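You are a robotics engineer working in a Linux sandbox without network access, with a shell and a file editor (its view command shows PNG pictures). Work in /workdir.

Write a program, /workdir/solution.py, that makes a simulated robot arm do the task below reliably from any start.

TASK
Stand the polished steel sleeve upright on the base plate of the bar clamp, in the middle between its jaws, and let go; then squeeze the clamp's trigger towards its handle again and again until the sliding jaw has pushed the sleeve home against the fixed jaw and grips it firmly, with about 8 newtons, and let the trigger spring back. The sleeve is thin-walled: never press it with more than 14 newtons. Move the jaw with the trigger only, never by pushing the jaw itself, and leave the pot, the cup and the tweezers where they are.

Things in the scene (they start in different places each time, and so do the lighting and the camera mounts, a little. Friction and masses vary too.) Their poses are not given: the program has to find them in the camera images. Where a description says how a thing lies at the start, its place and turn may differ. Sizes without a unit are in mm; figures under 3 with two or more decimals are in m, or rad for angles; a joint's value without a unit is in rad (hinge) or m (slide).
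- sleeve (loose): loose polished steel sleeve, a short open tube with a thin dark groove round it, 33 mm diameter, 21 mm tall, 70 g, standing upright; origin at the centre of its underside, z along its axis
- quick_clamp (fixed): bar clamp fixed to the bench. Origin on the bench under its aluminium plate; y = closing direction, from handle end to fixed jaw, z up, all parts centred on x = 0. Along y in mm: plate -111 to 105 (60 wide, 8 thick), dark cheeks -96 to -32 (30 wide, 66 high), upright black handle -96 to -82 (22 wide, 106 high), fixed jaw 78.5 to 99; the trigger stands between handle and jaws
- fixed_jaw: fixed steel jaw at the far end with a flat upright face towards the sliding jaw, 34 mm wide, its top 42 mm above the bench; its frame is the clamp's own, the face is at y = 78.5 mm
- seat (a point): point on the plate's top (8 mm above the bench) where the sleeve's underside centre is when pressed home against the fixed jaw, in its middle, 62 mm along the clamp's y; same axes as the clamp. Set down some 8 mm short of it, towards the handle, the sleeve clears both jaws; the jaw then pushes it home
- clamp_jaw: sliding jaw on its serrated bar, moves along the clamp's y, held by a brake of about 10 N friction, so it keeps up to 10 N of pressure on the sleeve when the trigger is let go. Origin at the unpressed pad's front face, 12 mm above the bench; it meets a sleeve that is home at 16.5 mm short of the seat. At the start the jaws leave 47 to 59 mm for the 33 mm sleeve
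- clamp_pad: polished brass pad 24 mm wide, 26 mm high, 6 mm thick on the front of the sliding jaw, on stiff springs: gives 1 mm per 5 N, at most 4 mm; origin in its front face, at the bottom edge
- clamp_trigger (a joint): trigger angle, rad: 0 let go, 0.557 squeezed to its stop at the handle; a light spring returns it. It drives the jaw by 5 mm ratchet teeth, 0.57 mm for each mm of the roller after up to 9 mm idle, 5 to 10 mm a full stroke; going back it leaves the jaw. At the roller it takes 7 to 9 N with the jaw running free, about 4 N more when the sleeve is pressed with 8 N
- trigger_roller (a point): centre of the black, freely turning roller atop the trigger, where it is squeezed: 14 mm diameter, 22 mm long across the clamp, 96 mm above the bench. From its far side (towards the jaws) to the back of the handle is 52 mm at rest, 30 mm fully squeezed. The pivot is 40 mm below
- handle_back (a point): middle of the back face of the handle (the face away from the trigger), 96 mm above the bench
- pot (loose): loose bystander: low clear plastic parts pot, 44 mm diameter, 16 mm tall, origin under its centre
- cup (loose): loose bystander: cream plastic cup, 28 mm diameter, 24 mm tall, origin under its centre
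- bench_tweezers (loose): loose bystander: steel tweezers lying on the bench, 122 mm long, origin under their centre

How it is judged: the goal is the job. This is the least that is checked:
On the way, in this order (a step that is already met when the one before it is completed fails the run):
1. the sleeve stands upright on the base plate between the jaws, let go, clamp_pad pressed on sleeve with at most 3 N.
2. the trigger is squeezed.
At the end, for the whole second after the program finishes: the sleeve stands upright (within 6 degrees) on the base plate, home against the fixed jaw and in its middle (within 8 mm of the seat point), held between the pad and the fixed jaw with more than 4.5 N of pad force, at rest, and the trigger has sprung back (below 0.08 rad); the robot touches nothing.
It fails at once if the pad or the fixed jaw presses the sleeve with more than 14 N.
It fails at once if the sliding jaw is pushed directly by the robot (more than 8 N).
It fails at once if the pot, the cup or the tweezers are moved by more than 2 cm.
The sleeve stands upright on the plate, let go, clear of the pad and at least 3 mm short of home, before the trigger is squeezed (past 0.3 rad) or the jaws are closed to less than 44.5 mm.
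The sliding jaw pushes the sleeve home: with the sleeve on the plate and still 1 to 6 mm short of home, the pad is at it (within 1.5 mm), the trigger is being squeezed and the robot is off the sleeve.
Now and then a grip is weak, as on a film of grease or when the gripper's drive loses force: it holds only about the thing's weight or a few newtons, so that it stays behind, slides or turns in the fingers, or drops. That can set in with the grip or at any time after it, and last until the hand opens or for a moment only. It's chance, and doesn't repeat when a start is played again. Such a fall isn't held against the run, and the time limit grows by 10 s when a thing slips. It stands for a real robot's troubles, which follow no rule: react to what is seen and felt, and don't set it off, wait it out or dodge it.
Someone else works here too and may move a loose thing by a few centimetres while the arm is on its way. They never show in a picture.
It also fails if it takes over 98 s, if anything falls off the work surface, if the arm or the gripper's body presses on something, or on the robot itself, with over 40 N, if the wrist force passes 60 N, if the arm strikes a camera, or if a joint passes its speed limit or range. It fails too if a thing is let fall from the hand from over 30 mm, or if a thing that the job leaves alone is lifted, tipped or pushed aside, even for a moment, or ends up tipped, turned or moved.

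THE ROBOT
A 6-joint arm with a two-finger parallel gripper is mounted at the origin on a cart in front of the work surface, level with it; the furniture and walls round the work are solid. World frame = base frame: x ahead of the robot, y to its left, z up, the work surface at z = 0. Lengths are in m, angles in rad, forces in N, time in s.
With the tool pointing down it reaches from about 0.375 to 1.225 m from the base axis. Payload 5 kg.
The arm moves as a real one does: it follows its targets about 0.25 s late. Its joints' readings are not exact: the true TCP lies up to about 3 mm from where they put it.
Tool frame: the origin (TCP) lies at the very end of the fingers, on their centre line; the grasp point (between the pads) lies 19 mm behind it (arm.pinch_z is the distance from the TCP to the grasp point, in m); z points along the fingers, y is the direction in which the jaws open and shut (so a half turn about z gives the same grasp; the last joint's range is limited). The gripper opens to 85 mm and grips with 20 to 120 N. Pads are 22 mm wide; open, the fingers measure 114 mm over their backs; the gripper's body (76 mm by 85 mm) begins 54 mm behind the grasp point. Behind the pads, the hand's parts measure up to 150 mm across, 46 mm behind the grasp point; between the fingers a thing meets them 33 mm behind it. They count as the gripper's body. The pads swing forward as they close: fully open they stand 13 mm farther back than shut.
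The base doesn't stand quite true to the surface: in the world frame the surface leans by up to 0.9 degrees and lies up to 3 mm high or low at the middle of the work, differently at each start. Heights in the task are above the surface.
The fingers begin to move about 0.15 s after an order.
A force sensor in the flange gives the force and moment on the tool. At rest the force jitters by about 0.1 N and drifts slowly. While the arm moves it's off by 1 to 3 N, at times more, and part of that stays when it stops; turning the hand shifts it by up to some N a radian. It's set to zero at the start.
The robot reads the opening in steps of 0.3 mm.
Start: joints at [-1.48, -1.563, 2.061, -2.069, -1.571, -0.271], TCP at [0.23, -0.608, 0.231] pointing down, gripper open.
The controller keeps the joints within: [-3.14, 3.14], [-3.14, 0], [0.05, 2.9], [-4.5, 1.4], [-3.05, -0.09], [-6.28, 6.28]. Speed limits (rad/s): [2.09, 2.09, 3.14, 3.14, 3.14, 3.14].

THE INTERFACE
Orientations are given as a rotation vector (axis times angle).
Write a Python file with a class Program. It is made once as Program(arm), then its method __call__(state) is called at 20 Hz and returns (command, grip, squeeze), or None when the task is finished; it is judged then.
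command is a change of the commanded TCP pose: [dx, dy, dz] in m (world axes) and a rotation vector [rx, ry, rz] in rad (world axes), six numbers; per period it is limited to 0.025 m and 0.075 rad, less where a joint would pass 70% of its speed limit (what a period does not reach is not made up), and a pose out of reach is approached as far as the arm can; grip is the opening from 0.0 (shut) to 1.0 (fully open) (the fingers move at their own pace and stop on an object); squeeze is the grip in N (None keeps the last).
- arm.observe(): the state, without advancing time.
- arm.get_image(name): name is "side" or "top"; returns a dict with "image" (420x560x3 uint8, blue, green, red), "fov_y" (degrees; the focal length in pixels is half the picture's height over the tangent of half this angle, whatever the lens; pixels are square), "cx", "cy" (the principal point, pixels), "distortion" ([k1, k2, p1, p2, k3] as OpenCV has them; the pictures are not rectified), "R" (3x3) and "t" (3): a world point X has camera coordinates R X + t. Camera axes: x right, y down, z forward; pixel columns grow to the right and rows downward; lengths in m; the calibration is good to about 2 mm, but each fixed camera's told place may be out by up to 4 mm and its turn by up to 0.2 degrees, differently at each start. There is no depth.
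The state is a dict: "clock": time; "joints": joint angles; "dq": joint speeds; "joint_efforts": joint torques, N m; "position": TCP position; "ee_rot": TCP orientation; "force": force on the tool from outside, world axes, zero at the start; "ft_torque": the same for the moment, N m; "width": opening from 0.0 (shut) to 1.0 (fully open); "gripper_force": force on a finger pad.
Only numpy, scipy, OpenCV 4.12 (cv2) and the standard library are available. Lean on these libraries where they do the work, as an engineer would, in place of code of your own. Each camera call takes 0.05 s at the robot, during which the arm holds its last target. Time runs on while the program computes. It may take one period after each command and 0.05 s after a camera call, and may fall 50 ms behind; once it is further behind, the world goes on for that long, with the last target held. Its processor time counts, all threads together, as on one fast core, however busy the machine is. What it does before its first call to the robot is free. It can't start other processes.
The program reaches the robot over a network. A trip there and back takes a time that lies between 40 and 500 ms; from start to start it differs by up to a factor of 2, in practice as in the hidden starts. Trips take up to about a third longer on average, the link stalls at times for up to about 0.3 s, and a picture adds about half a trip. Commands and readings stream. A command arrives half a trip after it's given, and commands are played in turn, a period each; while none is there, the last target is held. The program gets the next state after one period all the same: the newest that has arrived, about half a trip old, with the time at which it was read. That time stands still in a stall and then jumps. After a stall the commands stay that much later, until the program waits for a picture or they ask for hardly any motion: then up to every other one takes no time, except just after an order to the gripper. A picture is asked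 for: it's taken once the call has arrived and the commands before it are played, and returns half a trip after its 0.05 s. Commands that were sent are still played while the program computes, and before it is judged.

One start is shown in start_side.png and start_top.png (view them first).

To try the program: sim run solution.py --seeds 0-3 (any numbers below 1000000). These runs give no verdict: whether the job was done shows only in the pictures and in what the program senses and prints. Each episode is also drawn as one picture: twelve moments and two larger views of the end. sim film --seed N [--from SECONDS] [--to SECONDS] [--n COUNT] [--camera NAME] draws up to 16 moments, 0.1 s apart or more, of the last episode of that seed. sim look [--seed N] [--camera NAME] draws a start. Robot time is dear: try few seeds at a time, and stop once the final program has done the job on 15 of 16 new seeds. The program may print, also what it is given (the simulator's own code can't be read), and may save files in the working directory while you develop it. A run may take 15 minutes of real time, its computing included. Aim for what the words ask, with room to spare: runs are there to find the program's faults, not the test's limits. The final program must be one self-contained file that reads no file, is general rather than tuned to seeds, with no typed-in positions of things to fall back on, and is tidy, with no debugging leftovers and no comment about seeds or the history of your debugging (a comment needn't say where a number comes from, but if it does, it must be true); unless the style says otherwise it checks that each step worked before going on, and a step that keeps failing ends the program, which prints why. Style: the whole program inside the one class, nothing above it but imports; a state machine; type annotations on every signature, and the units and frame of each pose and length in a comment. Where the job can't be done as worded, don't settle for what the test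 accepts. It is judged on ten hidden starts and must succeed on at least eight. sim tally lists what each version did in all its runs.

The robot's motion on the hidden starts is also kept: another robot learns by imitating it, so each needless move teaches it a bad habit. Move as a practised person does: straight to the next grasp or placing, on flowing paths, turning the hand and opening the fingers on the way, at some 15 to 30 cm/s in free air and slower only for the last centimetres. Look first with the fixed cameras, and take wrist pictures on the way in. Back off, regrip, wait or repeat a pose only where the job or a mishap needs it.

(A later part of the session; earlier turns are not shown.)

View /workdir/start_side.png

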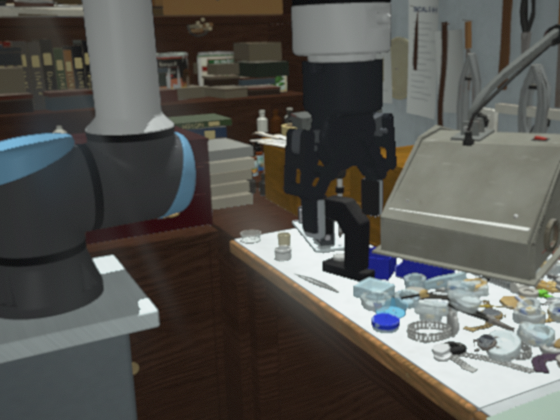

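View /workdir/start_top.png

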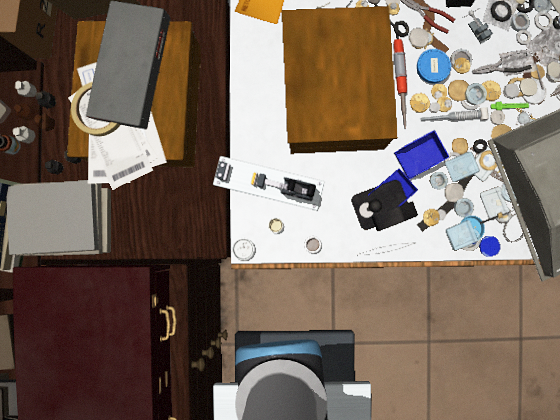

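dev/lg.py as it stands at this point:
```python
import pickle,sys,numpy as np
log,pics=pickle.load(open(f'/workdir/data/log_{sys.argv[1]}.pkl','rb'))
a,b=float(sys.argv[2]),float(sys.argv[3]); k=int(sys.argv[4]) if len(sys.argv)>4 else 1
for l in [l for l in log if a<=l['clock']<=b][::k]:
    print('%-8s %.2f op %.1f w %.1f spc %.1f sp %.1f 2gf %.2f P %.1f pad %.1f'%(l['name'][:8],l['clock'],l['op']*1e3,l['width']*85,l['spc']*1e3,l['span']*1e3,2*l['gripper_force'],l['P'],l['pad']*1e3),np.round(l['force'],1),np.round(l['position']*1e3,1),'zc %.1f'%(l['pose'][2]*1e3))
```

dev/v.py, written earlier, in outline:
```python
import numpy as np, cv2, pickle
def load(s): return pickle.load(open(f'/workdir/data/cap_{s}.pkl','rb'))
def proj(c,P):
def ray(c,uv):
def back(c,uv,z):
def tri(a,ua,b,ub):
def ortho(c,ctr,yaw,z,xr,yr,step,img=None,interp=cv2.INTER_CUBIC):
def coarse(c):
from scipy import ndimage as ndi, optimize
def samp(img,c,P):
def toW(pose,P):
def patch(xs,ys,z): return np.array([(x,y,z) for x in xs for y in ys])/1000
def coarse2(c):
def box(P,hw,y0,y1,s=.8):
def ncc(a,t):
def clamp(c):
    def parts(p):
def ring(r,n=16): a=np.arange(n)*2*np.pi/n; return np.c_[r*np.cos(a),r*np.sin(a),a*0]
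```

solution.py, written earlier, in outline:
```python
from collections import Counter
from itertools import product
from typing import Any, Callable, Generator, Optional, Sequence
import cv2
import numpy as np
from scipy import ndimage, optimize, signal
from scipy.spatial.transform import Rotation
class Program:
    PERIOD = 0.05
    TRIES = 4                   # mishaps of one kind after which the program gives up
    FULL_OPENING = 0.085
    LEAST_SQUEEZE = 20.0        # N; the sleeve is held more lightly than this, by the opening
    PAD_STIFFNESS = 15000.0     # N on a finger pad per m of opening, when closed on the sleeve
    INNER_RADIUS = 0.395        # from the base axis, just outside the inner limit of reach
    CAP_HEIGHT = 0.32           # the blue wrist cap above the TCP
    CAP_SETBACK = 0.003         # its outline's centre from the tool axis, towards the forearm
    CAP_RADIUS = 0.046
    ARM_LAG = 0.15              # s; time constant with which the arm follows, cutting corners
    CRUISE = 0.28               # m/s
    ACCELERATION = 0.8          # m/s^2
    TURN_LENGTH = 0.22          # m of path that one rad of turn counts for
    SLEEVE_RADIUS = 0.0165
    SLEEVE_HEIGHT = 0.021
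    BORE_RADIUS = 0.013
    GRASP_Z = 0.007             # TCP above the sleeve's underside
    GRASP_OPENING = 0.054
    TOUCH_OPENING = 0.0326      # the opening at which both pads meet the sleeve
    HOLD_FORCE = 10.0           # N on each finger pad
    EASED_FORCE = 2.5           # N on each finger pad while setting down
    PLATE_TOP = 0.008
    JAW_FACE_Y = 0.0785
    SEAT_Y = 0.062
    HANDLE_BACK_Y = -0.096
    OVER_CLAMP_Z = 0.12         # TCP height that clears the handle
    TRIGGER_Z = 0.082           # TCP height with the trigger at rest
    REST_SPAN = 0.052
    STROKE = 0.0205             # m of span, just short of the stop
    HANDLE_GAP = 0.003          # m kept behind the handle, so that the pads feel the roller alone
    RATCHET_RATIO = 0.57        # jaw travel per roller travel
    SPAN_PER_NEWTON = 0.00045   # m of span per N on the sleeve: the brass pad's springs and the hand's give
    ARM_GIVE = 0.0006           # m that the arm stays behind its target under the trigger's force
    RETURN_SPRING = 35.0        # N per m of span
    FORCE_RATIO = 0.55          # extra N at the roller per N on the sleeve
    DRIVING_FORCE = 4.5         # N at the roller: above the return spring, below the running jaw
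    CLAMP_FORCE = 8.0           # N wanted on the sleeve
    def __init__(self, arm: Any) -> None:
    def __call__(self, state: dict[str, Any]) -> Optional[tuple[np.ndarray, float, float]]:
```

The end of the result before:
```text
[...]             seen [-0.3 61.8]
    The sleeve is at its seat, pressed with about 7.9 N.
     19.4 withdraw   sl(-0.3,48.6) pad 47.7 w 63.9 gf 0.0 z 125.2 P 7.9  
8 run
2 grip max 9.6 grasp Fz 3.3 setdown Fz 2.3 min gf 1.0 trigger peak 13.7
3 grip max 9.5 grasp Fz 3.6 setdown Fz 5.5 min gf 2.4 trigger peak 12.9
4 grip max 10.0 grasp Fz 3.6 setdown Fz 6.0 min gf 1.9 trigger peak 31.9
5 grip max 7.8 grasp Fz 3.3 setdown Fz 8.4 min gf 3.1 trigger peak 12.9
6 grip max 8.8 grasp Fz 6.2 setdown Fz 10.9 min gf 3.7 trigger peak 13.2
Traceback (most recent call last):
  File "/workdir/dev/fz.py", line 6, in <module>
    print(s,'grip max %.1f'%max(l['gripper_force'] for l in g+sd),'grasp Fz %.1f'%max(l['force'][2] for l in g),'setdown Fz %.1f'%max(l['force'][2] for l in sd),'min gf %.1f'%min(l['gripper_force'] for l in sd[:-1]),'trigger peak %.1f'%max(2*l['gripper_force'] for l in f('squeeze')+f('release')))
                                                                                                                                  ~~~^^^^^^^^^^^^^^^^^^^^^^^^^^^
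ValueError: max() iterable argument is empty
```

```bash
cd /workdir/dev; python3 lg.py 4 12.9 14.2 | cut -c10-; python3 lg.py 8 13.7 17.3 | cut -c10-100; python3 - <<'E'
from v import *
for s,t in ((2,3.2),(3,2.4),(8,3.3),(9,3.2),(13,2.7)):
    log,pics=pickle.load(open(f'../data/log_{s}.pkl','rb'))
    import sys; sys.path.insert(0,'..'); import solution
    P=solution.Program(None); P.camera=pics[0][1]; P.clamp=pics[1][5]; sl=P._find_sleeve(P.clamp[:2],.3)
    T=[l['clock'] for l in log]; X=np.array([l['position'] for l in log]); 
    for tt in (t-.05,t+.05):
        p=np.array([np.interp(tt,T,X[:,i]) for i in range(3)]); print(s,'d3 %.3f d2 %.3f'%(np.linalg.norm(p-np.r_[sl,.01]),np.linalg.norm(p[:2]-sl)),end=' ')
    print('look d3 %.3f'%np.linalg.norm(pics[1][2]['position']-np.r_[sl,.01]),pics[1][2]['clock'])
ims=[]
for s,k in ((5,3),(5,4),(6,1),(6,2),(6,3),(6,4)):
    log,pics=pickle.load(open(f'../data/log_{s}.pkl','rb')); ims.append(cv2.resize(pics[k][1]['image'][120:290,190:360],None,fx=3.5,fy=3.5,interpolation=cv2.INTER_CUBIC))
cv2.imwrite('../z.png',np.vstack([np.hstack(ims[:3]),np.hstack(ims[3:])]))
E
```

View /workdir/z.png

```bash
cd /workdir; cp $(ls -t pics/film_*_7.png | head -1) z2.png
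```

View /workdir/z2.png

```text
12.90 op 58.5 w 63.9 spc 50.3 sp 57.6 2gf 0.00 P 0.0 pad 29.5 [ 3.2 -1.   0.4] [534.1 -46.2  82.1] zc 82.3
12.95 op 57.4 w 63.3 spc 49.2 sp 56.9 2gf 0.00 P 0.0 pad 29.5 [ 3.  -1.2  0.3] [534.  -46.6  82.1] zc 82.5
13.00 op 56.3 w 62.2 spc 48.1 sp 55.9 2gf 0.00 P 0.0 pad 29.5 [ 3.2 -1.   0.5] [533.8 -47.   82. ] zc 82.7
13.05 op 55.2 w 61.0 spc 47.0 sp 54.9 2gf 0.00 P 0.0 pad 29.5 [ 2.9 -0.9  0.5] [533.7 -47.4  82.1] zc 82.9
13.10 op 54.1 w 60.1 spc 45.9 sp 53.9 2gf 0.00 P 0.0 pad 29.5 [ 3.1 -0.8  0.1] [533.5 -47.9  82.1] zc 83.1
13.15 op 53.0 w 58.9 spc 44.8 sp 52.8 2gf 0.00 P 0.0 pad 29.5 [ 3.1 -1.   0.1] [533.3 -48.4  82.1] zc 83.3
13.20 op 51.9 w 57.7 spc 43.7 sp 51.8 2gf 0.30 P 0.0 pad 29.5 [ 3.6 -0.1  0.4] [533.2 -48.8  82.3] zc 83.5
13.25 op 50.8 w 56.6 spc 42.6 sp 50.7 2gf 0.47 P 0.0 pad 29.5 [ 3.6 -0.1  0.4] [533.1 -49.3  82.4] zc 83.7
13.30 op 49.7 w 55.7 spc 41.5 sp 49.7 2gf 0.51 P 0.0 pad 29.5 [ 3.7 -0.1  0.6] [532.9 -49.8  82.5] zc 83.9
13.35 op 48.6 w 54.5 spc 40.4 sp 48.6 2gf 0.54 P 0.0 pad 29.5 [ 3.3 -0.   0.6] [532.8 -50.3  82.7] zc 84.1
13.40 op 48.5 w 53.3 spc 39.3 sp 47.5 2gf 1.07 P 0.0 pad 29.5 [ 3.6 -0.1  0.2] [532.6 -50.8  82.9] zc 84.3
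13.45 op 47.4 w 52.4 spc 38.2 sp 46.7 2gf 8.41 P 0.0 pad 29.9 [6.7 7.9 0.4] [532.5 -51.2  83.1] zc 84.5
13.50 op 46.3 w 51.3 spc 37.1 sp 45.6 2gf 7.59 P 0.0 pad 30.5 [ 6.3  6.9 -0.1] [532.4 -51.6  83.3] zc 84.7
13.55 op 45.2 w 50.4 spc 36.0 sp 44.7 2gf 9.28 P 0.0 pad 31.1 [ 7.1  8.4 -0. ] [532.3 -52.1  83.4] zc 84.9
13.60 op 44.1 w 49.2 spc 34.9 sp 43.5 2gf 9.06 P 0.0 pad 31.7 [6.9 8.5 0.2] [532.1 -52.6  83.6] zc 85.1
13.65 op 43.0 w 48.6 spc 33.8 sp 42.6 2gf 7.77 P 0.0 pad 32.2 [ 6.4  6.6 -0.2] [532.  -53.2  83.8] zc 85.3
13.70 op 41.9 w 48.0 spc 32.7 sp 41.7 2gf 9.36 P 0.0 pad 32.8 [ 7.1  9.1 -0. ] [531.8 -53.8  84. ] zc 85.5
13.75 op 40.8 w 47.1 spc 31.6 sp 40.6 2gf 9.12 P 0.0 pad 33.4 [ 7.3  8.1 -0.1] [531.6 -54.4  84.2] zc 85.7
13.80 op 39.7 w 46.0 spc 30.5 sp 39.4 2gf 9.19 P 0.0 pad 34.0 [ 7.4  8.4 -0.1] [531.5 -55.   84.4] zc 85.9
13.85 op 38.6 w 44.8 spc 29.4 sp 38.3 2gf 9.24 P 0.0 pad 34.7 [ 7.5  8.5 -0.1] [531.3 -55.5  84.6] zc 86.1
13.90 op 37.5 w 43.6 spc 28.5 sp 37.1 2gf 9.30 P 0.0 pad 35.4 [ 7.5  8.8 -0.2] [531.2 -56.1  84.8] zc 86.2
13.95 op 36.4 w 42.7 spc 28.0 sp 36.1 2gf 9.38 P 0.0 pad 35.9 [ 7.5  8.6 -0.2] [531.  -56.6  85. ] zc 86.3
14.00 op 35.5 w 41.5 spc 27.7 sp 35.0 2gf 9.47 P 0.0 pad 36.6 [ 7.8  8.8 -0.1] [530.9 -57.2  85.2] zc 86.4
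14.05 op 35.0 w 40.4 spc 27.6 sp 33.8 2gf 9.72 P 0.0 pad 37.2 [ 7.8  8.8 -0. ] [530.8 -57.7  85.4] zc 86.4
14.10 op 34.7 w 39.2 spc 27.6 sp 32.7 2gf 9.78 P 0.0 pad 37.9 [ 7.8  8.9 -0.1] [530.6 -58.2  85.6] zc 86.4
14.15 op 34.6 w 38.3 spc 27.5 sp 31.7 2gf 9.89 P 0.0 pad 38.5 [ 8.   8.9 -0. ] [530.4 -58.8  85.8] zc 86.4
14.20 op 34.6 w 37.1 spc 27.5 sp 30.7 2gf 9.98 P 0.0 pad 39.0 [ 7.8  8.6 -0.1] [530.3 -59.2  85.9] zc 86.4
13.71 op 56.3 w 63.0 spc 48.1 sp 56.6 2gf 0.00 P 0.0 pad 20.1 [ 5.5  0.1 -0.3] [553.2 -19. 
13.77 op 55.2 w 61.9 spc 47.0 sp 55.5 2gf 0.00 P 0.0 pad 20.1 [5.4 0.5 0. ] [553.  -19.4  8
13.82 op 54.1 w 60.7 spc 45.9 sp 54.5 2gf 0.00 P 0.0 pad 20.1 [ 5.6  0.5 -0.1] [552.8 -19.9
13.87 op 53.0 w 59.8 spc 44.8 sp 53.5 2gf 0.00 P 0.0 pad 20.1 [ 5.4  0.4 -0.1] [552.7 -20.4
13.92 op 51.9 w 58.6 spc 43.7 sp 52.4 2gf 0.00 P 0.0 pad 20.1 [ 5.8  0.7 -0.3] [552.6 -20.9
13.97 op 48.0 w 57.4 spc 42.6 sp 51.3 2gf 1.53 P 0.0 pad 20.1 [ 6.1  2.  -0. ] [552.4 -21.4
14.02 op 46.9 w 56.3 spc 41.5 sp 50.3 2gf 1.96 P 0.0 pad 20.1 [ 6.3  2.3 -0.1] [552.3 -21.8
14.07 op 45.8 w 55.4 spc 40.4 sp 49.3 2gf 1.95 P 0.0 pad 20.1 [ 6.   2.4 -0.3] [552.2 -22.3
14.12 op 44.7 w 54.2 spc 39.3 sp 48.2 2gf 2.00 P 0.0 pad 20.1 [ 6.2  2.5 -0.2] [552.1 -22.9
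14.17 op 43.6 w 53.0 spc 38.2 sp 47.1 2gf 2.02 P 0.0 pad 20.1 [ 6.2  2.  -0.4] [552.  -23.3
14.22 op 42.5 w 51.9 spc 37.1 sp 46.3 2gf 2.05 P 0.0 pad 20.1 [ 6.7  2.2 -0.2] [551.9 -23.6
14.27 op 41.4 w 48.6 spc 36.0 sp 44.4 2gf 7.88 P 0.0 pad 21.1 [ 8.   7.8 -0.2] [551.9 -23.8
14.32 op 40.3 w 47.1 spc 34.9 sp 43.5 2gf 8.08 P 0.0 pad 21.6 [ 8.7  8.1 -0.3] [551.8 -24. 
14.37 op 39.2 w 46.0 spc 33.8 sp 42.6 2gf 8.20 P 0.0 pad 22.2 [ 8.7  8.3 -0.5] [551.8 -24.3
14.42 op 38.1 w 44.8 spc 32.7 sp 41.6 2gf 8.27 P 0.0 pad 22.7 [ 8.7  8.  -0.8] [551.7 -24.7
14.47 op 37.0 w 43.6 spc 32.0 sp 40.6 2gf 8.31 P 0.0 pad 23.3 [ 8.9  8.3 -0.4] [551.6 -25.1
14.52 op 35.9 w 42.7 spc 31.7 sp 39.6 2gf 8.35 P 0.0 pad 23.9 [ 8.9  8.3 -0.5] [551.5 -25.6
14.57 op 35.2 w 41.5 spc 31.5 sp 38.6 2gf 8.40 P 0.0 pad 24.5 [ 8.6  8.5 -0.7] [551.4 -26.1
14.62 op 34.8 w 40.4 spc 31.4 sp 37.5 2gf 8.45 P 0.0 pad 25.1 [ 9.1  8.5 -0.7] [551.3 -26.6
14.67 op 34.7 w 39.2 spc 31.4 sp 36.4 2gf 8.51 P 0.0 pad 25.7 [ 8.8  8.2 -0.3] [551.2 -27.1
14.72 op 34.6 w 38.3 spc 31.4 sp 35.5 2gf 8.56 P 0.0 pad 26.2 [ 9.   8.1 -0.5] [551.1 -27.5
14.75 op 34.5 w 37.1 spc 31.4 sp 34.6 2gf 6.95 P 0.0 pad 26.7 [ 8.4  6.4 -0.8] [551.1 -27.8
14.75 op 34.5 w 37.1 spc 31.3 sp 34.6 2gf 6.95 P 0.0 pad 26.7 [ 8.4  6.4 -0.8] [551.1 -27.8
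14.87 op 34.5 w 35.4 spc 31.3 sp 32.9 2gf 8.52 P 0.0 pad 27.7 [ 8.8  8.2 -0.9] [550.9 -28.6
14.92 op 37.5 w 35.1 spc 34.3 sp 32.6 2gf 8.41 P 0.0 pad 27.9 [ 8.8  7.9 -0.7] [550.8 -28.7
14.97 op 40.5 w 34.8 spc 37.3 sp 32.4 2gf 8.36 P 0.0 pad 27.9 [ 8.5  8.1 -0.6] [550.8 -28.8
15.02 op 43.5 w 34.8 spc 40.3 sp 32.2 2gf 8.30 P 0.0 pad 27.9 [ 8.6  7.8 -0.7] [550.8 -29. 
15.07 op 46.5 w 34.8 spc 43.3 sp 32.1 2gf 8.21 P 0.0 pad 27.9 [ 8.9  7.7 -0.8] [550.8 -29. 
15.12 op 49.5 w 34.8 spc 46.3 sp 32.1 2gf 8.27 P 0.0 pad 27.9 [ 8.6  7.8 -0.7] [550.8 -29.1
15.17 op 52.5 w 34.5 spc 49.3 sp 31.9 2gf 8.21 P 0.0 pad 27.9 [ 8.7  7.7 -0.5] [550.8 -29.1
15.22 op 55.5 w 34.5 spc 52.3 sp 32.1 2gf 7.04 P 0.0 pad 27.9 [ 7.8  6.8 -0.4] [550.8 -28.9
15.27 op 58.0 w 36.5 spc 54.8 sp 33.5 2gf 3.39 P 0.0 pad 27.9 [ 6.6  2.9 -0.2] [550.9 -28.6
15.32 op 58.0 w 39.5 spc 54.8 sp 35.5 2gf 1.89 P 0.0 pad 27.9 [ 5.8  1.6 -0.3] [551.  -28. 
15.37 op 58.0 w 42.7 spc 54.8 sp 38.1 2gf 1.87 P 0.0 pad 27.9 [ 5.8  1.6 -0.6] [551.2 -27.1
15.42 op 58.0 w 45.7 spc 54.8 sp 40.6 2gf 1.77 P 0.0 pad 27.9 [ 6.3  1.4 -0.4] [551.4 -26.1
15.47 op 58.0 w 48.6 spc 54.8 sp 43.3 2gf 2.11 P 0.0 pad 27.9 [5.8 1.7 0.2] [551.6 -24.9  8
15.52 op 58.0 w 51.6 spc 54.8 sp 46.0 2gf 1.71 P 0.0 pad 27.9 [5.7 1.7 0.4] [551.9 -23.7  8
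15.57 op 58.0 w 54.5 spc 54.8 sp 48.8 2gf 1.85 P 0.0 pad 27.9 [ 5.9  1.8 -0. ] [552.1 -22.4
15.62 op 58.0 w 57.4 spc 54.8 sp 51.4 2gf 1.59 P 0.0 pad 27.9 [5.9 1.8 0. ] [552.4 -21.3  8
15.67 op 58.0 w 58.0 spc 54.8 sp 52.5 2gf 0.00 P 0.0 pad 27.9 [ 5.4 -0.2 -0.2] [552.5 -20.5
15.72 op 58.0 w 58.0 spc 53.7 sp 53.2 2gf 0.00 P 0.0 pad 27.9 [ 5.6 -0.3 -0.3] [552.7 -19.8
15.77 op 58.0 w 58.0 spc 52.6 sp 53.7 2gf 0.00 P 0.0 pad 27.9 [ 5.7 -0.7 -0.6] [552.8 -19.4
15.82 op 56.9 w 58.0 spc 51.5 sp 54.0 2gf 0.00 P 0.0 pad 27.9 [ 5.4 -0.4  0.1] [552.8 -19. 
15.87 op 55.8 w 58.0 spc 50.4 sp 54.3 2gf 0.00 P 0.0 pad 27.9 [ 5.6 -0.5  0.2] [552.9 -18.7
15.92 op 54.7 w 58.0 spc 49.3 sp 54.5 2gf 0.00 P 0.0 pad 27.9 [ 5.6 -0.4  0.2] [552.9 -18.6
15.97 op 53.6 w 58.0 spc 48.2 sp 54.6 2gf 0.00 P 0.0 pad 27.9 [ 5.6 -0.3 -0.2] [552.9 -18.5
16.02 op 52.5 w 58.0 spc 47.1 sp 54.6 2gf 0.00 P 0.0 pad 27.9 [ 5.9 -0.2 -0.2] [553.  -18.5
16.07 op 51.4 w 58.0 spc 46.0 sp 54.4 2gf 0.00 P 0.0 pad 27.9 [ 5.6 -0.4 -0.1] [552.9 -18.6
16.12 op 50.3 w 58.0 spc 44.9 sp 54.2 2gf 0.00 P 0.0 pad 27.9 [ 5.3 -0.4 -0.3] [552.9 -18.8
16.17 op 49.2 w 57.2 spc 43.8 sp 53.5 2gf 0.00 P 0.0 pad 27.9 [ 5.7 -0.3 -0.3] [552.8 -19.1
16.22 op 48.1 w 56.0 spc 42.7 sp 52.5 2gf 0.00 P 0.0 pad 27.9 [ 5.4 -0.5 -0.2] [552.8 -19.5
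16.27 op 47.0 w 54.8 spc 41.6 sp 51.5 2gf 0.76 P 0.0 pad 27.9 [ 5.4 -0.2  0.1] [552.7 -19.9
16.32 op 45.9 w 53.9 spc 40.5 sp 50.6 2gf 2.46 P 0.0 pad 27.9 [ 5.9  1.7 -0.1] [552.6 -20.3
16.37 op 44.8 w 52.7 spc 39.4 sp 49.6 2gf 4.37 P 0.0 pad 27.9 [ 6.5  4.1 -0. ] [552.5 -20.8
16.42 op 43.7 w 51.6 spc 38.3 sp 48.7 2gf 6.76 P 0.0 pad 28.4 [ 7.2  6.7 -0.3] [552.4 -21.1
16.47 op 42.6 w 50.7 spc 37.2 sp 47.8 2gf 6.51 P 0.0 pad 28.9 [ 7.1  6.4 -0.1] [552.3 -21.5
16.52 op 41.5 w 49.5 spc 36.1 sp 46.7 2gf 6.56 P 0.0 pad 29.5 [ 7.1  6.2 -0. ] [552.2 -22. 
16.57 op 40.4 w 48.3 spc 35.0 sp 45.6 2gf 6.57 P 0.0 pad 30.1 [7.3 6.  0.1] [552.1 -22.5  8
16.62 op 39.3 w 47.1 spc 33.9 sp 44.5 2gf 6.59 P 0.0 pad 30.8 [ 7.5  6.7 -0.1] [552.  -23. 
16.67 op 38.2 w 46.3 spc 32.8 sp 43.5 2gf 6.62 P 0.0 pad 31.3 [ 7.5  6.3 -0.2] [551.9 -23.5
16.72 op 37.1 w 45.1 spc 32.1 sp 42.4 2gf 6.64 P 0.0 pad 32.0 [7.7 6.5 0. ] [551.8 -24.1  8
16.77 op 36.0 w 43.9 spc 31.7 sp 41.2 2gf 6.67 P 0.0 pad 32.6 [ 7.3  6.9 -0.1] [551.7 -24.6
16.81 op 35.3 w 43.0 spc 31.5 sp 40.3 2gf 7.76 P 0.0 pad 33.1 [7.9 8.3 0.1] [551.6 -25.   8
16.87 op 34.9 w 41.8 spc 31.4 sp 39.1 2gf 6.88 P 0.0 pad 33.8 [ 7.6  6.3 -0.4] [551.4 -25.7
16.92 op 34.7 w 40.7 spc 31.4 sp 38.0 2gf 6.95 P 0.0 pad 34.5 [ 7.5  6.6 -0.2] [551.3 -26.2
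16.97 op 34.6 w 39.5 spc 31.4 sp 36.8 2gf 7.17 P 0.0 pad 35.1 [ 7.8  7.  -0.3] [551.2 -26.7
17.02 op 34.5 w 38.6 spc 31.4 sp 35.9 2gf 7.18 P 0.0 pad 35.7 [7.8 6.4 0.1] [551.1 -27.3  8
17.07 op 34.5 w 37.4 spc 31.3 sp 34.9 2gf 7.24 P 0.0 pad 36.2 [7.8 7.1 0.2] [551.  -27.7  8
17.12 op 34.5 w 36.2 spc 31.3 sp 33.9 2gf 7.28 P 0.0 pad 36.8 [ 7.9  7.4 -0.1] [551.  -28.1
17.17 op 34.5 w 35.4 spc 31.3 sp 33.1 2gf 7.67 P 0.0 pad 37.3 [ 7.9  7.5 -0. ] [550.9 -28.4
17.22 op 37.5 w 35.1 spc 34.3 sp 32.7 2gf 8.00 P 0.0 pad 37.5 [ 8.2  8.  -0.1] [550.9 -28.6
17.27 op 40.5 w 34.8 spc 37.3 sp 32.4 2gf 8.18 P 0.0 pad 37.5 [ 8.1  8.1 -0.1] [550.8 -28.8
2 d3 0.204 d2 0.154 2 d3 0.187 d2 0.134 look d3 0.160 3.7917
3 d3 0.300 d2 0.260 3 d3 0.275 d2 0.234 look d3 0.177 3.2333
8 d3 0.182 d2 0.128 8 d3 0.170 d2 0.114 look d3 0.156 3.8417
9 d3 0.191 d2 0.145 9 d3 0.181 d2 0.133 look d3 0.170 3.6917
13 d3 0.283 d2 0.248 13 d3 0.258 d2 0.221 look d3 0.172 3.5917
```

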